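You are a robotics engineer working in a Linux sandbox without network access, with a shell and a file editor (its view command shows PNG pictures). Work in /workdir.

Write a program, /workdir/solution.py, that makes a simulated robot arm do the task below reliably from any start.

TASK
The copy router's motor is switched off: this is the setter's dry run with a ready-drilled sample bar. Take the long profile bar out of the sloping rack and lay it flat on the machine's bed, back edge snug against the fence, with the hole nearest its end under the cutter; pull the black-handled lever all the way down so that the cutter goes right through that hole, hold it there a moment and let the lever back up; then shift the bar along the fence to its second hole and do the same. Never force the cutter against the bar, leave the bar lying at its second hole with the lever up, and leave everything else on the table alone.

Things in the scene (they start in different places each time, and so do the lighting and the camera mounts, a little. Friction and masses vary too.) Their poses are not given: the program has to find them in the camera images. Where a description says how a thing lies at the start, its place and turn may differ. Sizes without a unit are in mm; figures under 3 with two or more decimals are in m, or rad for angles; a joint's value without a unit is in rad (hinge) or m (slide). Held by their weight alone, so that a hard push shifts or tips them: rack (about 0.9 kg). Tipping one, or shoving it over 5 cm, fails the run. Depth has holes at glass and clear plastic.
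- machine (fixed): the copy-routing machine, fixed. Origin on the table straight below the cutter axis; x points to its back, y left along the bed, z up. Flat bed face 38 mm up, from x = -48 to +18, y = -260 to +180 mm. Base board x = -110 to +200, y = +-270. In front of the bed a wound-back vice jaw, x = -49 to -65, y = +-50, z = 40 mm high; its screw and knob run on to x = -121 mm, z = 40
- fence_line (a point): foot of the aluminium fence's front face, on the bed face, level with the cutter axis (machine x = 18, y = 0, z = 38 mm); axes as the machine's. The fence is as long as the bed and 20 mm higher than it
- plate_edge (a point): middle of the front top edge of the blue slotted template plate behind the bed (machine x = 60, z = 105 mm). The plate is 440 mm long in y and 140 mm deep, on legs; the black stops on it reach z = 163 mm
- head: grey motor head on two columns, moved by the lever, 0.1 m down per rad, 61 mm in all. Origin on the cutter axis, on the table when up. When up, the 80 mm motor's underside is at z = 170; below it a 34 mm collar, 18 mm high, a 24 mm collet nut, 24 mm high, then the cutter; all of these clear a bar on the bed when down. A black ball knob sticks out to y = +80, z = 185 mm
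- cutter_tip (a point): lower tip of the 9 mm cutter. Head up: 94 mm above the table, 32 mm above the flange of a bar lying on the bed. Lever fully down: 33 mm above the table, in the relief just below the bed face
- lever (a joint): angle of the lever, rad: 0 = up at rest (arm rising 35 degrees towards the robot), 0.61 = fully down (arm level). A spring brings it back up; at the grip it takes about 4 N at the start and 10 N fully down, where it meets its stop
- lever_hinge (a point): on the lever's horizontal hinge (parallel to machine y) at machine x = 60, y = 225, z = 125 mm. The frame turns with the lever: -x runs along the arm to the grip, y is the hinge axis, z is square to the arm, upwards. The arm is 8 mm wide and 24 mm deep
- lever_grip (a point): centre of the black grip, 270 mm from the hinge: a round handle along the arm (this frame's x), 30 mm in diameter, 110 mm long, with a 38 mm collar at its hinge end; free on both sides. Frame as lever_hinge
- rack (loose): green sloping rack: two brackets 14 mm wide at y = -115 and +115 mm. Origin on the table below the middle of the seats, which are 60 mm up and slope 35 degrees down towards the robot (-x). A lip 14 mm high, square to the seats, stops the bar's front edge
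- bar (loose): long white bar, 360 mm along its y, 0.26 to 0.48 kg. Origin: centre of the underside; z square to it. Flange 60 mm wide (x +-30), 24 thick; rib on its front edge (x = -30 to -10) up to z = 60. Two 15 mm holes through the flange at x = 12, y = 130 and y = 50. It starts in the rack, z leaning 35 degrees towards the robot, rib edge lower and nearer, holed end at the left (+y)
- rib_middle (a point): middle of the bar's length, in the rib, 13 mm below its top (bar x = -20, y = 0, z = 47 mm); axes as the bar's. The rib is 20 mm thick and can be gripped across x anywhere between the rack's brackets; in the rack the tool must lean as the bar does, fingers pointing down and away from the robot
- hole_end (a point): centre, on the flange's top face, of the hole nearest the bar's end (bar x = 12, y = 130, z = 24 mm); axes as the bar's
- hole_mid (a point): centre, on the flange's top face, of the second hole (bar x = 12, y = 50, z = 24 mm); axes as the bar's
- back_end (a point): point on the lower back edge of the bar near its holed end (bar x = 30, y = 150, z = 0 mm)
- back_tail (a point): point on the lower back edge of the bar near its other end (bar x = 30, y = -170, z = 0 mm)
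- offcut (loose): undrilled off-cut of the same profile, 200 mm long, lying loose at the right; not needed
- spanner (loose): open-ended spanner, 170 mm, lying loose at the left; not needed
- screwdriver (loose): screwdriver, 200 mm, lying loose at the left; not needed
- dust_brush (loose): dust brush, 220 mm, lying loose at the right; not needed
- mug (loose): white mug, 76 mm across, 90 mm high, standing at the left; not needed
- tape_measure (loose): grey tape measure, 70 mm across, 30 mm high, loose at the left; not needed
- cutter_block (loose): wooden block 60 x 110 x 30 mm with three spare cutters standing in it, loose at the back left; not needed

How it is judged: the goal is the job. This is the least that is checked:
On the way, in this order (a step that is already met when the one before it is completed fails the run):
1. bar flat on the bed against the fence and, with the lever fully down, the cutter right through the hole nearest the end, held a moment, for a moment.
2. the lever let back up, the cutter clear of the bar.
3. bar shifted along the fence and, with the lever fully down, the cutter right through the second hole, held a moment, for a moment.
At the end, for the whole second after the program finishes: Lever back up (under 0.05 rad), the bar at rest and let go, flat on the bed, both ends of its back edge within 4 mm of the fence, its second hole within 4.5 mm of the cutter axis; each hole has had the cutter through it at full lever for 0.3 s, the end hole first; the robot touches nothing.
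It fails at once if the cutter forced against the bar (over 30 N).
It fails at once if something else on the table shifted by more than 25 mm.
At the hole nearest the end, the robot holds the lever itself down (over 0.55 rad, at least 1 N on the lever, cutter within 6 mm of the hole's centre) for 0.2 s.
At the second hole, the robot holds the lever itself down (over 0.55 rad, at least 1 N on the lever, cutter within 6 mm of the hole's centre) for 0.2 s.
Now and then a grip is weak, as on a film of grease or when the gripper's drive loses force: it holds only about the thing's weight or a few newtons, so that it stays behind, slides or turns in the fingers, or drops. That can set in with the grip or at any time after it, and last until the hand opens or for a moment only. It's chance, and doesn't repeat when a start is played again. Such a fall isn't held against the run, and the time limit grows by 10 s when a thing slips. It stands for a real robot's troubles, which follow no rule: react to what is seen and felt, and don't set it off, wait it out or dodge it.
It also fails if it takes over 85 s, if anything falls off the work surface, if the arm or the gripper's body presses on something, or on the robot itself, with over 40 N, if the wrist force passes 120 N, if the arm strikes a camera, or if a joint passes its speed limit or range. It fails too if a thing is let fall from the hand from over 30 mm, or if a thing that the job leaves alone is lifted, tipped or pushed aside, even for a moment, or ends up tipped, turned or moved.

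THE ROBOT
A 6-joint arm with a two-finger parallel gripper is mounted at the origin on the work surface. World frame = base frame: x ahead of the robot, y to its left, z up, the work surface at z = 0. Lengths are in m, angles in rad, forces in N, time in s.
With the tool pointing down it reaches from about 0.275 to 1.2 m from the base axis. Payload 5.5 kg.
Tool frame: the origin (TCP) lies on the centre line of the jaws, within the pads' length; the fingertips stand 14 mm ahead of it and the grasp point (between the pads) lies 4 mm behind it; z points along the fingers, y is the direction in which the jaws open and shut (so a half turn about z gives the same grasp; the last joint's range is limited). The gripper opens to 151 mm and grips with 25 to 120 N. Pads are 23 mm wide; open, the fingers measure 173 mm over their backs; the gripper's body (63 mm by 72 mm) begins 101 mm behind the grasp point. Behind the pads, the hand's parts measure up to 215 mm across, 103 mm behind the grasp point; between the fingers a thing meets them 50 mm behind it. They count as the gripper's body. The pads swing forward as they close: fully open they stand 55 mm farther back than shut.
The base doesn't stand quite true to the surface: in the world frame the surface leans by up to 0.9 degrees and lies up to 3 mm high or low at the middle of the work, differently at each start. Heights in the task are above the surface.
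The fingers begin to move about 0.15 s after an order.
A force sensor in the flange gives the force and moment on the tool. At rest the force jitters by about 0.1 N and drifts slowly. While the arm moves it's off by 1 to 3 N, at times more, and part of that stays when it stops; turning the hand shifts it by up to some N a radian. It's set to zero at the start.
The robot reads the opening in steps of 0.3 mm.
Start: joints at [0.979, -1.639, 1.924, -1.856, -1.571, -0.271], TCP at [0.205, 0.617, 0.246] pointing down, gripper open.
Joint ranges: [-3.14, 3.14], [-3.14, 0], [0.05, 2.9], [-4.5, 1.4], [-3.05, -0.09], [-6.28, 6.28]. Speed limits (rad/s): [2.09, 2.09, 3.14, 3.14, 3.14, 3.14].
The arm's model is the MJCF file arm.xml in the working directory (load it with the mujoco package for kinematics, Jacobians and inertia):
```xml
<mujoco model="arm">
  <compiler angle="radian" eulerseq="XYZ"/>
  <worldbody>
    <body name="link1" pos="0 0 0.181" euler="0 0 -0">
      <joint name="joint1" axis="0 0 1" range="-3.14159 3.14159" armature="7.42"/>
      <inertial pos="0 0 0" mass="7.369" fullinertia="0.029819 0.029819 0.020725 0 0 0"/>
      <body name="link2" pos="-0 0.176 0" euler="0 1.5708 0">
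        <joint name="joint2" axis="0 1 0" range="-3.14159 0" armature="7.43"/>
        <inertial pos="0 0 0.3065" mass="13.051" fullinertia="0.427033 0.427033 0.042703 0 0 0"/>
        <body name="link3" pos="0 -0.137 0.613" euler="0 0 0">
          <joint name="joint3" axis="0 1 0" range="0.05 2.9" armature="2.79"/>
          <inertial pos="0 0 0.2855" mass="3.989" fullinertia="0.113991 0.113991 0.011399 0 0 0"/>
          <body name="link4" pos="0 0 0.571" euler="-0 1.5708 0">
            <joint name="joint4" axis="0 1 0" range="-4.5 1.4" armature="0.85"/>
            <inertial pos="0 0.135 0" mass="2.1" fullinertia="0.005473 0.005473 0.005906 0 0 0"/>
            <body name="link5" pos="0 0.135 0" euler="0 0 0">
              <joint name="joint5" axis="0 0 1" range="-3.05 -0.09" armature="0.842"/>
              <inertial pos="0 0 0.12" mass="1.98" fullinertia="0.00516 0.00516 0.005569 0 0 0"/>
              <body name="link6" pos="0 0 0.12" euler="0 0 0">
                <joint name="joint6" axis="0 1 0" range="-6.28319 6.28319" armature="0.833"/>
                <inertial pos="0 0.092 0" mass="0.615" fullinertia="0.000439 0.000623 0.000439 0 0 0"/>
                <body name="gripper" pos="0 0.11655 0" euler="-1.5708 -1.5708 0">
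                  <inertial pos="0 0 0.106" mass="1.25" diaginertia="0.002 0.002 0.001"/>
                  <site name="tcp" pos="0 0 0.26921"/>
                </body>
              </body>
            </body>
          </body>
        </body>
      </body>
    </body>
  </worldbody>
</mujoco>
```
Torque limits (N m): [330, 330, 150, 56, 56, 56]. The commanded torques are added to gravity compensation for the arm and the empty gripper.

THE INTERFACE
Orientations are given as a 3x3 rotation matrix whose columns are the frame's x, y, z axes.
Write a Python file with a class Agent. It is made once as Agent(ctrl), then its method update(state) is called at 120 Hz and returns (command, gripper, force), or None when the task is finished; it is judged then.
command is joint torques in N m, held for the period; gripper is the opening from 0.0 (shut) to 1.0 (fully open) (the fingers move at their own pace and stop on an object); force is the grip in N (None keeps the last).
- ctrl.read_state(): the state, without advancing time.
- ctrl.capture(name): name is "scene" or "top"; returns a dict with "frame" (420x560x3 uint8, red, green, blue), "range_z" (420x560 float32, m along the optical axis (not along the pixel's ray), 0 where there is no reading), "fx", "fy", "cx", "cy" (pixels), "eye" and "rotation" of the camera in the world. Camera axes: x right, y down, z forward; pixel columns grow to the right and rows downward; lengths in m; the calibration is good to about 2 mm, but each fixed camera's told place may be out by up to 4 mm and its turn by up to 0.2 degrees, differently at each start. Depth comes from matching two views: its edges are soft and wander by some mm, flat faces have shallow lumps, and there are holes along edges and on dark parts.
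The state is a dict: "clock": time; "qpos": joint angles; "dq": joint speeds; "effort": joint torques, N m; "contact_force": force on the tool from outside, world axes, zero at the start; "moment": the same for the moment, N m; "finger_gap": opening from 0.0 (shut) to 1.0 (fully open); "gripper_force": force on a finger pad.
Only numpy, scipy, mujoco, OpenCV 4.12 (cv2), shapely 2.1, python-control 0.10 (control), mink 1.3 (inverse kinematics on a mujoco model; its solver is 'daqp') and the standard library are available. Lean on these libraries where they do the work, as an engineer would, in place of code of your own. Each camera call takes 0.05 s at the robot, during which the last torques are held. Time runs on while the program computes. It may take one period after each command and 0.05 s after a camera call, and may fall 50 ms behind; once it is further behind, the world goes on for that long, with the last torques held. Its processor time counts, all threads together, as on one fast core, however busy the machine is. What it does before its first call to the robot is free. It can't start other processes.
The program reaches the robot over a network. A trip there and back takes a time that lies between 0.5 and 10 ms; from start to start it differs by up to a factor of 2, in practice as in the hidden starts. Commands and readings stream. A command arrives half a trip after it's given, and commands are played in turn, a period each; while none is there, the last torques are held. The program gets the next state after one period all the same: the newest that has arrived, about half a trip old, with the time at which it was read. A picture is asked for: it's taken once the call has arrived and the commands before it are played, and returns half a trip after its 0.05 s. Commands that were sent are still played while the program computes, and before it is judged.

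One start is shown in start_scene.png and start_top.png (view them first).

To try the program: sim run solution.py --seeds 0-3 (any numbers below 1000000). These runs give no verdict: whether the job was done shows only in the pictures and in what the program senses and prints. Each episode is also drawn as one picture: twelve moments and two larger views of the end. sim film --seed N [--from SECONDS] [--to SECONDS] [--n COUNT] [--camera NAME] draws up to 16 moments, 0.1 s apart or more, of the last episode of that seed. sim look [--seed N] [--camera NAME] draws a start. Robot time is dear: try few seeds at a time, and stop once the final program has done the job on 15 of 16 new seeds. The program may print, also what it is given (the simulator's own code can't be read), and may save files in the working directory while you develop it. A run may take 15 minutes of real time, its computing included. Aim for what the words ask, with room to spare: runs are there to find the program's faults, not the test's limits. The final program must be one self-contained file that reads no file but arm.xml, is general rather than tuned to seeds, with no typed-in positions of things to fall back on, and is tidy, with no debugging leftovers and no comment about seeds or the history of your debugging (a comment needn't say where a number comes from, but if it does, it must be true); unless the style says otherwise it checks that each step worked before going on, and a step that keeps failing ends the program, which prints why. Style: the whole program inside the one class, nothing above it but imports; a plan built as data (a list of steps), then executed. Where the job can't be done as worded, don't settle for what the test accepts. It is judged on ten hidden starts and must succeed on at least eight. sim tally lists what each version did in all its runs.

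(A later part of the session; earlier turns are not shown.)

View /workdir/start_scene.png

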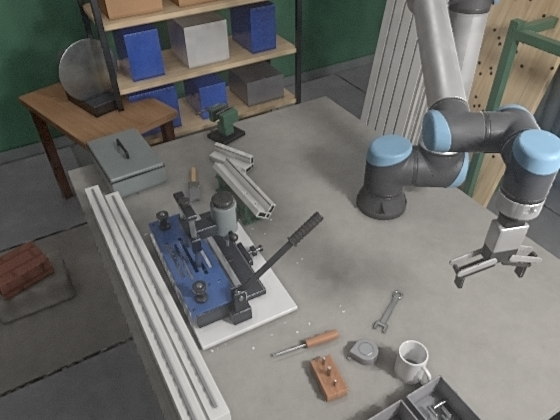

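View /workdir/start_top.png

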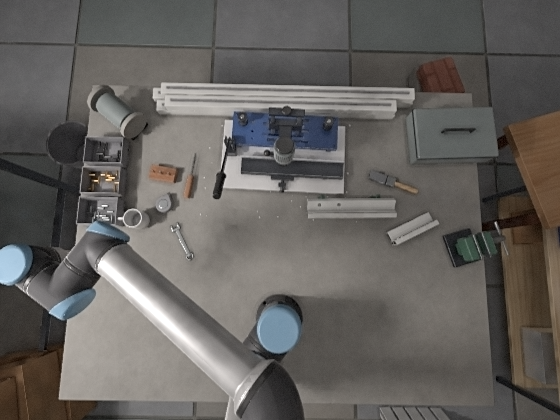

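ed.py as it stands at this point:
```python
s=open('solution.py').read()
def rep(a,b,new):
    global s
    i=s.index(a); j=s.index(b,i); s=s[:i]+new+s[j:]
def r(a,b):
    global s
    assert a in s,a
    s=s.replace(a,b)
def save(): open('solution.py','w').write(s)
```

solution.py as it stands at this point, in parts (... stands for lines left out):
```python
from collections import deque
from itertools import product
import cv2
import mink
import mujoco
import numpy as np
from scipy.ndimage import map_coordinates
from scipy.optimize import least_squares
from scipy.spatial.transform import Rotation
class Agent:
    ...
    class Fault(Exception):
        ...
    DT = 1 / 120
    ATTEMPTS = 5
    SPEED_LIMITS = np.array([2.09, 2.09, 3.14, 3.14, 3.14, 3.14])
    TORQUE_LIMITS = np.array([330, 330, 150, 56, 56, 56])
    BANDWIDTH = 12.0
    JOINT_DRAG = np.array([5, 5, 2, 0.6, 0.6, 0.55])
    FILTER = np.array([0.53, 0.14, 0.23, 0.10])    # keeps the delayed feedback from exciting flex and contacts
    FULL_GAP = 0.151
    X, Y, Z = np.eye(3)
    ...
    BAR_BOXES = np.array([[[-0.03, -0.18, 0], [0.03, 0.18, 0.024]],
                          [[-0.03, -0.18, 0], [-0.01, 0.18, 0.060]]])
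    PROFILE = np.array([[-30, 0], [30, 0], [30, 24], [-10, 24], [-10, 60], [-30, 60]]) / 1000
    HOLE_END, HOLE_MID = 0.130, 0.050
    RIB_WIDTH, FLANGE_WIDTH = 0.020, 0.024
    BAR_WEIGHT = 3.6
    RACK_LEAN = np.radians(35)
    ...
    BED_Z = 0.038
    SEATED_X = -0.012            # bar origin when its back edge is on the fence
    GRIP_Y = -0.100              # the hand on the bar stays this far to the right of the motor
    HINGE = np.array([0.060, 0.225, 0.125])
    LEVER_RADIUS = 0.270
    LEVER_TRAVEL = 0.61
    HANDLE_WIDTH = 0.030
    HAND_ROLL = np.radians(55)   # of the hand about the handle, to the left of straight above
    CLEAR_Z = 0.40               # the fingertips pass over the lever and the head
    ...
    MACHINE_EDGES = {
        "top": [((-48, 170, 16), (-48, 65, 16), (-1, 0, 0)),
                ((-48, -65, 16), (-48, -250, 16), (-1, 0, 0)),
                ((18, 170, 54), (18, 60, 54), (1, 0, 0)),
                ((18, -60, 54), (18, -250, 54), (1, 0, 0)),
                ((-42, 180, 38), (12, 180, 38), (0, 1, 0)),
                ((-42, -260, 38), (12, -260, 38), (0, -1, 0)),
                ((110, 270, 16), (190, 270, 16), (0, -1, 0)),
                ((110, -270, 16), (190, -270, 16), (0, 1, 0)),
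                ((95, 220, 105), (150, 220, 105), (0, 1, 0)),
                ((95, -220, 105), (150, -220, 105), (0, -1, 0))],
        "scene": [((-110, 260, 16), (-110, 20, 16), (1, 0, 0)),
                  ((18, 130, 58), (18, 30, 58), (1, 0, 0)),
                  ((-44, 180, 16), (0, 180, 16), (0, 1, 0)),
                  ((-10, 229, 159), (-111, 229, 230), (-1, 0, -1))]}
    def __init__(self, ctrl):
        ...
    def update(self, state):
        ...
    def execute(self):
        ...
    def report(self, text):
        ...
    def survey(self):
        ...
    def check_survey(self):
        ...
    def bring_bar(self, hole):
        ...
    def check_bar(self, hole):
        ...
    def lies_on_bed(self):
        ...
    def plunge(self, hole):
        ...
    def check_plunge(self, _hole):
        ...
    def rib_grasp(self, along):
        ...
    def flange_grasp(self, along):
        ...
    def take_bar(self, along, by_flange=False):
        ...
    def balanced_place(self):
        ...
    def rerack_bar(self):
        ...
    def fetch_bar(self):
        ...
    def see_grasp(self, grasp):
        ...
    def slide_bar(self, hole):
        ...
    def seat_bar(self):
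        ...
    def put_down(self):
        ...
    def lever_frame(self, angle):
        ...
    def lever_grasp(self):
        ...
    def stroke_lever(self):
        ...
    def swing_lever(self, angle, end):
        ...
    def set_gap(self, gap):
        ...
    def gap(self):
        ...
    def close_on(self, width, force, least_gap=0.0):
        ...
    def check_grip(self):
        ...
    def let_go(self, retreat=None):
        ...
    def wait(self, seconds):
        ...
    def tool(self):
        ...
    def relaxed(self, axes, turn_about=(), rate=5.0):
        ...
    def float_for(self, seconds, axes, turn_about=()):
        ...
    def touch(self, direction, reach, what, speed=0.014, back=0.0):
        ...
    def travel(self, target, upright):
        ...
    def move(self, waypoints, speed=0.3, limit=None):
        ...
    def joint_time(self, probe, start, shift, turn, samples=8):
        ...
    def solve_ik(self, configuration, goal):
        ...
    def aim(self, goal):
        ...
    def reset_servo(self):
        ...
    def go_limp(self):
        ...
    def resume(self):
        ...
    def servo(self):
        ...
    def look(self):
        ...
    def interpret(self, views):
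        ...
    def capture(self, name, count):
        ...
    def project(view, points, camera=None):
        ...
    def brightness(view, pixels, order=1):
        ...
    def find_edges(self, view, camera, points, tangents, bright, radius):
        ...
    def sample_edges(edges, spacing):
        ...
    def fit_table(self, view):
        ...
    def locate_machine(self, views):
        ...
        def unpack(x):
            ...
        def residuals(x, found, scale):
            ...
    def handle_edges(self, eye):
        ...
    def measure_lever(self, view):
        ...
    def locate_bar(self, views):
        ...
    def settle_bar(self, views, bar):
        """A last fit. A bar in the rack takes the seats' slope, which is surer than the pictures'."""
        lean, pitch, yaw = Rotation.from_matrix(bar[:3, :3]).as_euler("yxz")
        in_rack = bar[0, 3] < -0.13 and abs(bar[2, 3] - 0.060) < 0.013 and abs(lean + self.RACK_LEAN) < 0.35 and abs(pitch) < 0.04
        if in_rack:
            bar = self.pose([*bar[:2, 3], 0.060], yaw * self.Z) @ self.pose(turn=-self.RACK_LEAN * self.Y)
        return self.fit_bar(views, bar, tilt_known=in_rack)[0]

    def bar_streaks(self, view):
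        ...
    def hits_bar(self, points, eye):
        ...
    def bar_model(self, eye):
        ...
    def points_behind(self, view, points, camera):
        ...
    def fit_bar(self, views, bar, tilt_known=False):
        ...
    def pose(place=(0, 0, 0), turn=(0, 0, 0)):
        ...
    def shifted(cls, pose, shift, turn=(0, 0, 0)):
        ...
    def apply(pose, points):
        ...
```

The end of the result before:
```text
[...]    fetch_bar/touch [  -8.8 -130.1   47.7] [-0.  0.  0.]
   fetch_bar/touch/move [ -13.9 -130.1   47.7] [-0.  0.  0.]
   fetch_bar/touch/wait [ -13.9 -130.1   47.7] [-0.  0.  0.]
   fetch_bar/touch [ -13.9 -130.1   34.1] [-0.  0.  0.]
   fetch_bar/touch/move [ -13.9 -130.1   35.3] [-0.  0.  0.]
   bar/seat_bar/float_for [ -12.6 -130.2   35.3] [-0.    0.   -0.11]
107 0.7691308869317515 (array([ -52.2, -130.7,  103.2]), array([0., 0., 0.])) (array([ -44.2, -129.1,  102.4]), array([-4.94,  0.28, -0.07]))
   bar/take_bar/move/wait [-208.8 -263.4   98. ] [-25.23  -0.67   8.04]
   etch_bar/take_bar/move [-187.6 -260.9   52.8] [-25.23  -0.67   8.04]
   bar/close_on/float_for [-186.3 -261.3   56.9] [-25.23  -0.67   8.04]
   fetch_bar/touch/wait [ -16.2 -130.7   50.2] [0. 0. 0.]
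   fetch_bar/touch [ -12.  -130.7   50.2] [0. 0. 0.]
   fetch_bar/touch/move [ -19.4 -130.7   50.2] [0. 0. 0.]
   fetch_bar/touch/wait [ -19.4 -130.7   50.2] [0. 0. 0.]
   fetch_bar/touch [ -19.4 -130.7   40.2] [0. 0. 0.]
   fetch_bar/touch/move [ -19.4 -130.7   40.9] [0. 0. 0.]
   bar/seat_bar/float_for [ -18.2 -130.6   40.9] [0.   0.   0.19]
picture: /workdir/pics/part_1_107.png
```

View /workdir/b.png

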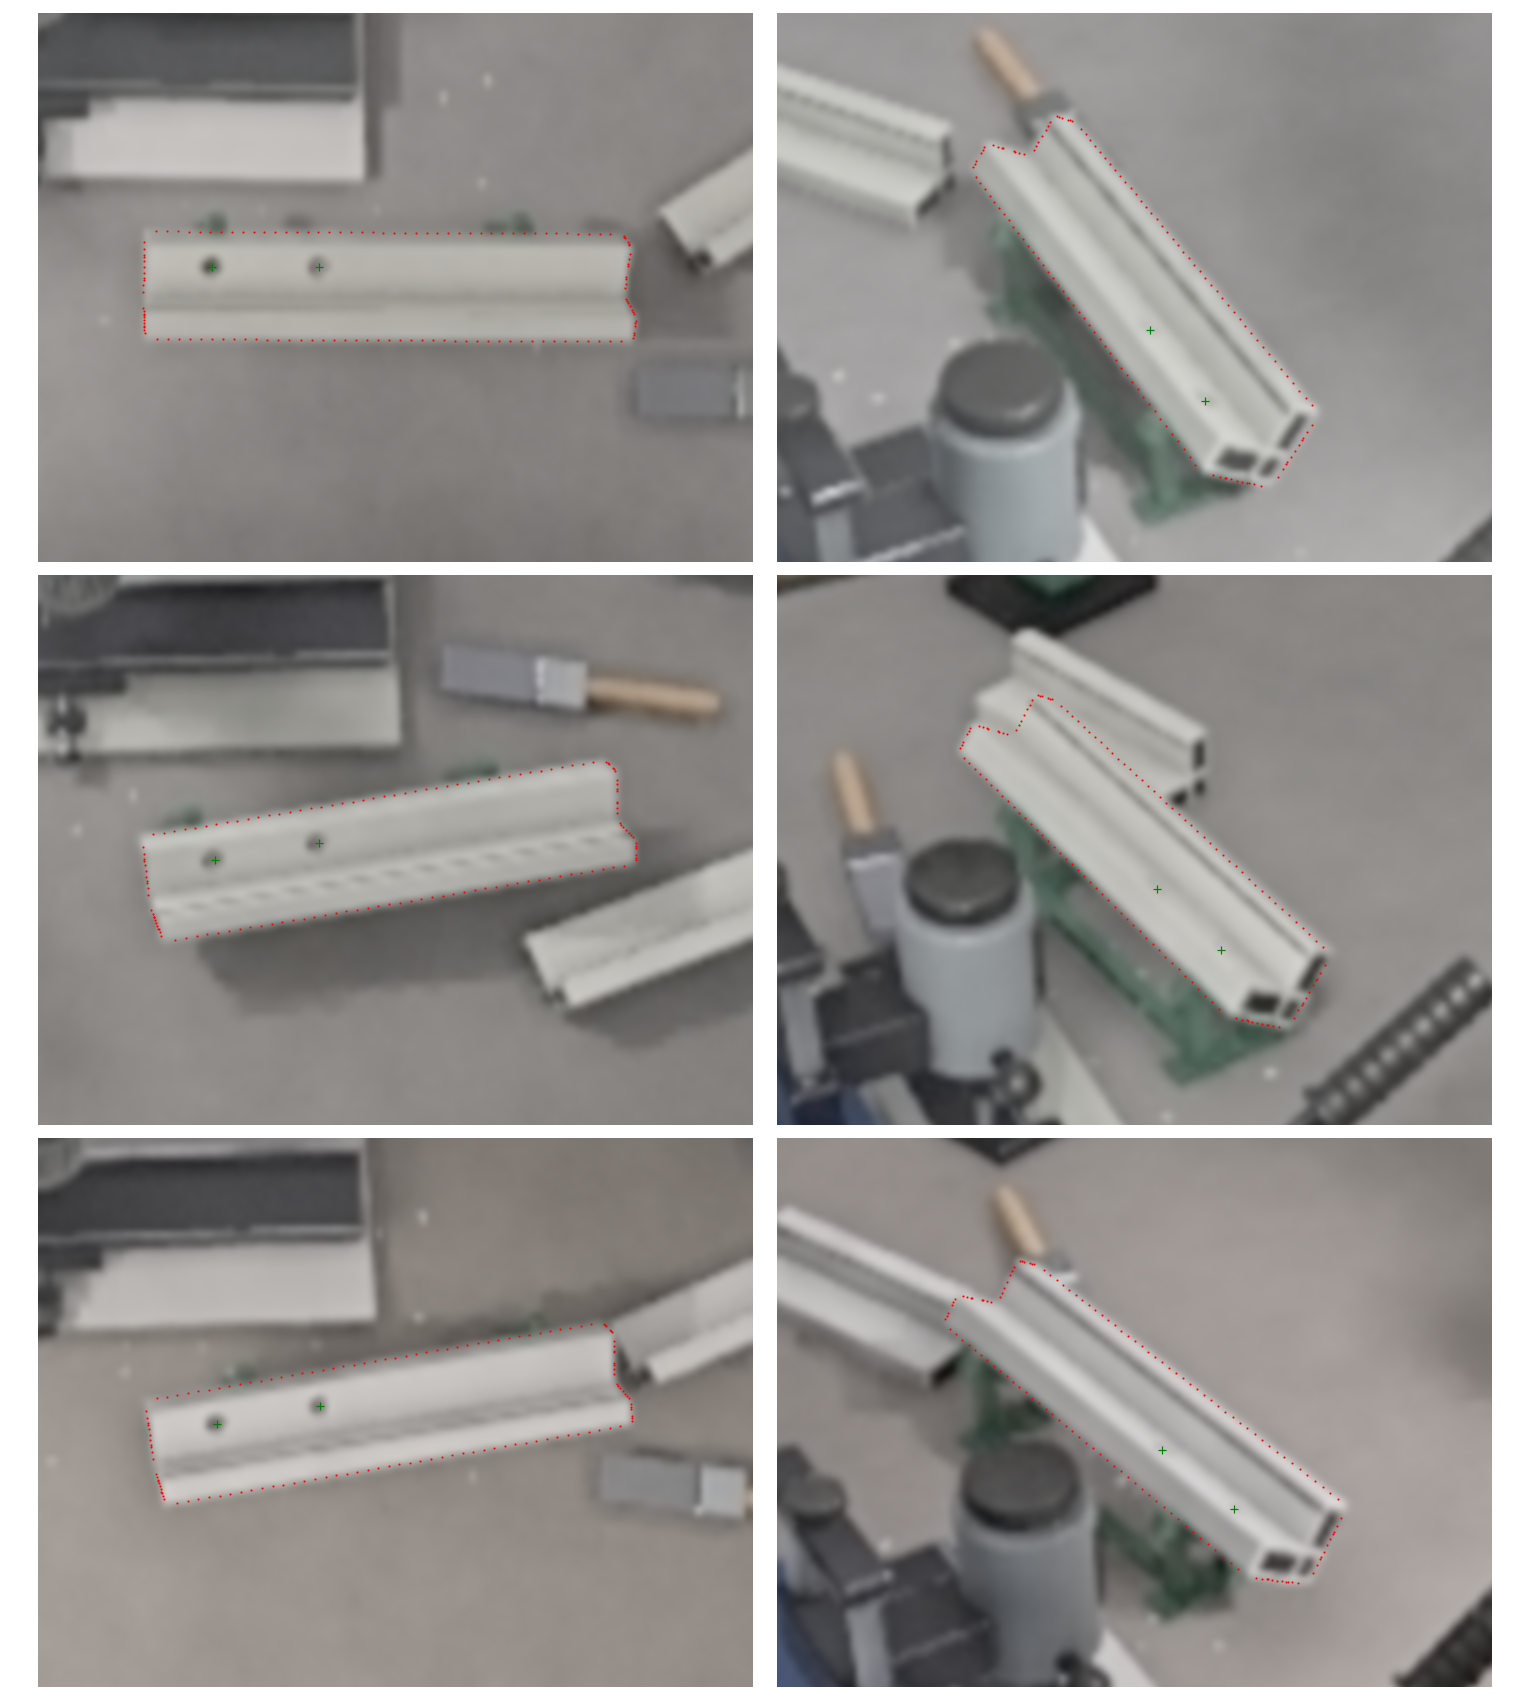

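```bash
cd /workdir; sed -n 1,52p solution.py; sed -n 418,590p solution.py; awk 'length>125{print FILENAME": "FNR": "length}' solution.py; python -m pyflakes solution.py 2>&1 | head
```

```text
from collections import deque
from itertools import product

import cv2
import mink
import mujoco
import numpy as np
from scipy.ndimage import map_coordinates
from scipy.optimize import least_squares
from scipy.spatial.transform import Rotation


class Agent:
    """Dry run of a copy router: seat the sample bar and plunge through both of its holes.

    The plan is a list of steps, each an action and a check. Actions are generators that
    yield once per control period. Poses are 4x4 matrices in the machine's frame and all
    figures are in m, rad, N and s, unless stated otherwise.
    """

    class Fault(Exception):
        """One attempt at a step went wrong."""

    DT = 1 / 120
    ATTEMPTS = 5
    SPEED_LIMITS = np.array([2.09, 2.09, 3.14, 3.14, 3.14, 3.14])
    TORQUE_LIMITS = np.array([330, 330, 150, 56, 56, 56])
    BANDWIDTH = 12.0
    JOINT_DRAG = np.array([5, 5, 2, 0.6, 0.6, 0.55])
    FILTER = np.array([0.53, 0.14, 0.23, 0.10])    # keeps the delayed feedback from exciting flex and contacts
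    FULL_GAP = 0.151
    X, Y, Z = np.eye(3)

    # The bar, in its own frame: flange and rib as boxes, and its cross-section (x, z).
    BAR_BOXES = np.array([[[-0.03, -0.18, 0], [0.03, 0.18, 0.024]],
                          [[-0.03, -0.18, 0], [-0.01, 0.18, 0.060]]])
    PROFILE = np.array([[-30, 0], [30, 0], [30, 24], [-10, 24], [-10, 60], [-30, 60]]) / 1000
    HOLE_END, HOLE_MID = 0.130, 0.050
    RIB_WIDTH, FLANGE_WIDTH = 0.020, 0.024
    BAR_WEIGHT = 3.6
    RACK_LEAN = np.radians(35)

    # The machine, in its own frame.
    BED_Z = 0.038
    SEATED_X = -0.012            # bar origin when its back edge is on the fence
    GRIP_Y = -0.100              # the hand on the bar stays this far to the right of the motor
    HINGE = np.array([0.060, 0.225, 0.125])
    LEVER_RADIUS = 0.270
    LEVER_TRAVEL = 0.61
    HANDLE_WIDTH = 0.030
    HAND_ROLL = np.radians(55)   # of the hand about the handle, to the left of straight above
    CLEAR_Z = 0.40               # the fingertips pass over the lever and the head

    def check_grip(self):
        if self.holding and self.gap() < self.holding - 0.005:
            self.holding = None
            raise self.Fault("the thing slipped out of the fingers")

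    def let_go(self, retreat=None):
        """Open the fingers and draw them back, along their length unless told where to."""
        self.holding = None
        self.set_gap(max(self.gap(), self.RIB_WIDTH) + 0.028)
        yield from self.wait(0.15)
        self.push = np.zeros(3)
        yield from self.wait(0.3)
        yield from self.move([self.shifted(self.goal, -0.055 * self.goal[:3, 2]) if retreat is None else retreat])

    # ------------------------------------------------------------------ motion

    def wait(self, seconds):
        for _ in range(round(seconds / self.DT)):
            yield

    def tool(self):
        """The tool's measured pose."""
        pose = self.pose(self.data.site_xpos[0])
        pose[:3, :3] = self.data.site_xmat[0].reshape(3, 3)
        return np.linalg.inv(self.machine) @ pose

    def relaxed(self, axes, turn_about=(), rate=5.0):
        """The goal after one period of creeping after the tool along and about the given axes.
        The arm then applies only self.push in those directions."""
        shift, turn = [sum((axis * (axis @ error) for axis in some), np.zeros(3)) * rate * self.DT
                       for some, error in ((axes, self.deflection[:3]), (turn_about, self.deflection[3:]))]
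        return self.shifted(self.goal, shift, turn)

    def float_for(self, seconds, axes, turn_about=()):
        start = self.goal
        for _ in range(round(seconds / self.DT)):
            self.check_grip()
            if np.linalg.norm(self.goal[:3, 3] - start[:3, 3]) > 0.02:
                break
            self.aim(self.relaxed(axes, turn_about))
            yield

    def touch(self, direction, reach, what, speed=0.014, back=0.0):
        """Creep along direction until the bar in the hand meets something, then stand back from it."""
        yield from self.wait(0.15)
        before = self.effort.copy()
        for _ in range(round(reach / speed / self.DT)):
            self.check_grip()
            if (self.effort - before) @ direction > 3.5:
                overrun = direction @ (self.goal - self.tool())[:3, 3]
                yield from self.move([self.shifted(self.goal, -(overrun + back) * direction)])
                return
            self.aim(self.shifted(self.goal, speed * self.DT * direction))
            yield
        raise self.Fault(f"{what} was not felt")

    def travel(self, target, upright):
        """Go to a pose by way of the height that clears the machine, crossing with the tool as in upright."""
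        above = upright.copy()
        above[:3, 3] = [*target[:2, 3], self.CLEAR_Z]
        risen = self.shifted(self.goal, self.Z * (self.CLEAR_Z - self.goal[2, 3]))
        yield from self.move([risen, above, target], speed=0.45)

    def move(self, waypoints, speed=0.3, limit=None):
        """Follow straight minimum-jerk legs that overlap to round the corners.
        With a limit, a change of that size in the sensed force is a fault."""
        if limit:
            yield from self.wait(0.1)
        sensed_before = self.sensed.copy()
        start, legs, begin = self.goal, [], 0.0
        probe = mink.Configuration(self.model, self.reference.q)
        for a, b in zip([start] + waypoints, waypoints):
            shift = b[:3, 3] - a[:3, 3]
            turn = Rotation.from_matrix(b[:3, :3] @ a[:3, :3].T).as_rotvec()
            length = np.linalg.norm(shift)
            duration = max(length / speed, (2.6 if limit else 1.7) * np.sqrt(length), 0.75 * np.linalg.norm(turn), 0.2,
                           self.joint_time(probe, a, shift, turn))
            if legs:
                begin += legs[-1][1] - 0.45 * min(legs[-1][1], duration)
            legs.append((begin, duration, shift, turn))
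        for t in np.arange(self.DT, begin + legs[-1][1] + self.DT, self.DT):
            self.check_grip()
            if limit and np.linalg.norm(self.sensed - sensed_before) > limit:
                raise self.Fault("something is in the way")
            goal = start
            for begin, duration, shift, turn in legs:
                u = np.clip((t - begin) / duration, 0, 1)
                share = u ** 3 * (10 - 15 * u + 6 * u * u)
                goal = self.shifted(goal, share * shift, share * turn)
            self.aim(goal)
            yield

    def joint_time(self, probe, start, shift, turn, samples=8):
        """Duration of a leg that keeps every joint well under its speed limit."""
        duration = 0.0
        for u in np.arange(1, samples + 1) / samples:
            before = probe.q.copy()
            for _ in range(3):
                self.solve_ik(probe, self.shifted(start, u * shift, u * turn))
            share = np.max(np.abs(probe.q - before) / self.SPEED_LIMITS)
            duration = max(duration, share * samples * 1.875 / 0.65)
        if np.abs(self.task.compute_error(probe)).max() > 0.003:
            raise self.Fault("a pose is out of the arm's reach")
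        return duration

    def solve_ik(self, configuration, goal):
        self.task.set_target(mink.SE3.from_matrix(self.machine @ goal))
        step = mink.solve_ik(configuration, [self.task], 1.0, "daqp", damping=1e-6, limits=self.limits)
        configuration.integrate_inplace(step, 1.0)

    def aim(self, goal):
        self.goal = goal
        self.solve_ik(self.reference, goal)

    def reset_servo(self):
        """Take the arm's present place as the reference."""
        self.reference.update(self.state["qpos"])
        tool = self.reference.get_transform_frame_to_world("tcp", "site").as_matrix()
        self.goal = np.linalg.inv(self.machine) @ tool
        self.history = deque([self.reference.q.copy()] * 6, maxlen=6)
        self.feedback = deque([np.zeros(6)] * 4, maxlen=4)
        self.push = np.zeros(3)          # force to apply at the tool on top of the servo's
        self.effort = np.zeros(3)        # force that the arm applies at the tool
        self.deflection = np.zeros(6)    # shift and turn of the tool from its reference
        self.limp = False

    def go_limp(self):
        """Rest on gravity compensation alone, a safe command to hold while computing."""
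        yield from self.wait(0.25)
        self.limp = True
        yield

    def resume(self):
        yield from self.wait(0.06)
        self.reset_servo()

    def servo(self):
        """Computed torque with a soft spring to the reference. The feed-forward is taken from
        newer reference samples than the feedback, which makes up for the command's delay."""
        if self.limp:
            return np.zeros(6)
        self.history.appendleft(self.reference.q.copy())
        past, w = np.array(self.history), self.BANDWIDTH
        acceleration = np.clip((past[0] - 2 * past[2] + past[4]) / (2 * self.DT) ** 2, -12, 12)
        speed = (past[2] + past[3] - past[4] - past[5]) / (4 * self.DT)
        error = (past[3] + past[4]) / 2 - self.state["qpos"]
        self.feedback.appendleft(w * w * error + 1.6 * w * (speed - self.state["dq"]))

        jacobian = np.zeros((6, 6))
        mujoco.mj_jacSite(self.model, self.data, jacobian[:3], jacobian[3:], 0)
        jacobian = np.kron(np.eye(2), self.machine[:3, :3].T) @ jacobian
        inertial, correction = np.zeros((2, 6))
        mujoco.mj_mulM(self.model, self.data, inertial, acceleration)
        mujoco.mj_mulM(self.model, self.data, correction, self.FILTER @ np.array(self.feedback))
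        correction += jacobian[:3].T @ self.push
        self.deflection += 0.25 * (-jacobian @ error - self.deflection)
        self.effort += 0.25 * (np.linalg.solve(jacobian.T, correction)[:3] - self.effort)
        torque = inertial + self.data.qfrc_bias + self.JOINT_DRAG * speed + correction
        return np.clip(torque, -self.TORQUE_LIMITS, self.TORQUE_LIMITS)

    # ------------------------------------------------------------------ seeing

    def look(self):
        """Draw the arm out of both cameras' way and see where the bar and the lever are."""
        vantage = self.pose([-0.25, 0.33, self.CLEAR_Z], np.pi * self.Y)
        yield from self.move([self.shifted(self.goal, self.Z * max(self.CLEAR_Z - self.goal[2, 3], 0)), vantage],
                             speed=0.5)
        yield from self.go_limp()
        self.interpret({name: self.capture(name, 2) for name in self.MACHINE_EDGES})
        yield from self.resume()

    def interpret(self, views):
solution.py: 749: 130
```

```bash
cd /workdir; python - <<'E'
from ed import *
r("""        in_rack = bar[0, 3] < -0.13 and abs(bar[2, 3] - 0.060) < 0.013 and abs(lean + self.RACK_LEAN) < 0.35 and abs(pitch) < 0.04
""","""        in_rack = (bar[0, 3] < -0.13 and abs(bar[2, 3] - self.RACK_Z) < 0.013
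                   and abs(lean + self.RACK_LEAN) < 0.35 and abs(pitch) < 0.04)
""")
r("[*bar[:2, 3], 0.060]","[*bar[:2, 3], self.RACK_Z]")
r("    RACK_LEAN = np.radians(35)","    RACK_LEAN, RACK_Z = np.radians(35), 0.060")
save()
E
sed -i '/len(s.log)%5/d' hook3.py
(cat solution.py; sed 's/>83/>42/' hook.py; cat hook3.py; echo "CASES={22744:('fetch_bar/move',0.3,.5,23),21775:('see_grasp',0.75,.5,23)}") > dev.py; for s in 0 2; do sim run dev.py --seeds $s | grep -v seen:; done
```

```text
seed 0: ran (43.49 s, 0.26 s of it while the program computed)
  peaks (forces smoothed over 0.04 s; joint_speed as a share of its limit): {'wrist_N': 27.25, 'joint_speed': 0.65}
  printed:
       bar [-173.3 -137.    59.7] [-35.    -0.     6.02] lever -0.005
    [  0.7 s] done: find the machine and the bar
    [ 10.1 s] the bar has slipped by 10 mm in the fingers
       bar [ -12.2 -131.3   37.4] [-0.52 -0.37  0.15] lever -0.005
    [ 18.1 s] done: lay the end hole under the cutter
    [ 25.6 s] lever seen at [0.6, 0.6] rad, held with 13 N
       bar [ -12.1 -131.2   37.2] [-0.64 -0.28  0.15] lever -0.01
    [ 30.7 s] done: plunge through the end hole
    [ 35.1 s] the grip is weak, taking it again
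seed 0 drawn, picture: /workdir/pics/film_34_0.png
1 run
seed 2: ran (43.48 s, 0.23 s of it while the program computed)
  peaks (forces smoothed over 0.04 s; joint_speed as a share of its limit): {'wrist_N': 27.4, 'joint_speed': 0.66}
  printed:
       bar [-166.  -167.3   57.7] [-35.    -0.    -2.38] lever -0.005
    [  0.7 s] done: find the machine and the bar
       bar [ -12.5 -128.9   36.7] [-0.32 -0.58  0.01] lever -0.005
    [ 17.4 s] done: lay the end hole under the cutter
    [ 24.8 s] lever seen at [0.595, 0.6] rad, held with 14 N
       bar [ -12.6 -128.8   37.1] [-0.24 -0.54 -0.01] lever -0.005
    [ 29.9 s] done: plunge through the end hole
       bar [-13.2 -49.7  38.8] [ 0.08 -0.84 -0.35] lever -0.005
    [ 41.5 s] done: shift the bar to its second hole
seed 2 drawn, picture: /workdir/pics/film_35_2.png
1 run
```

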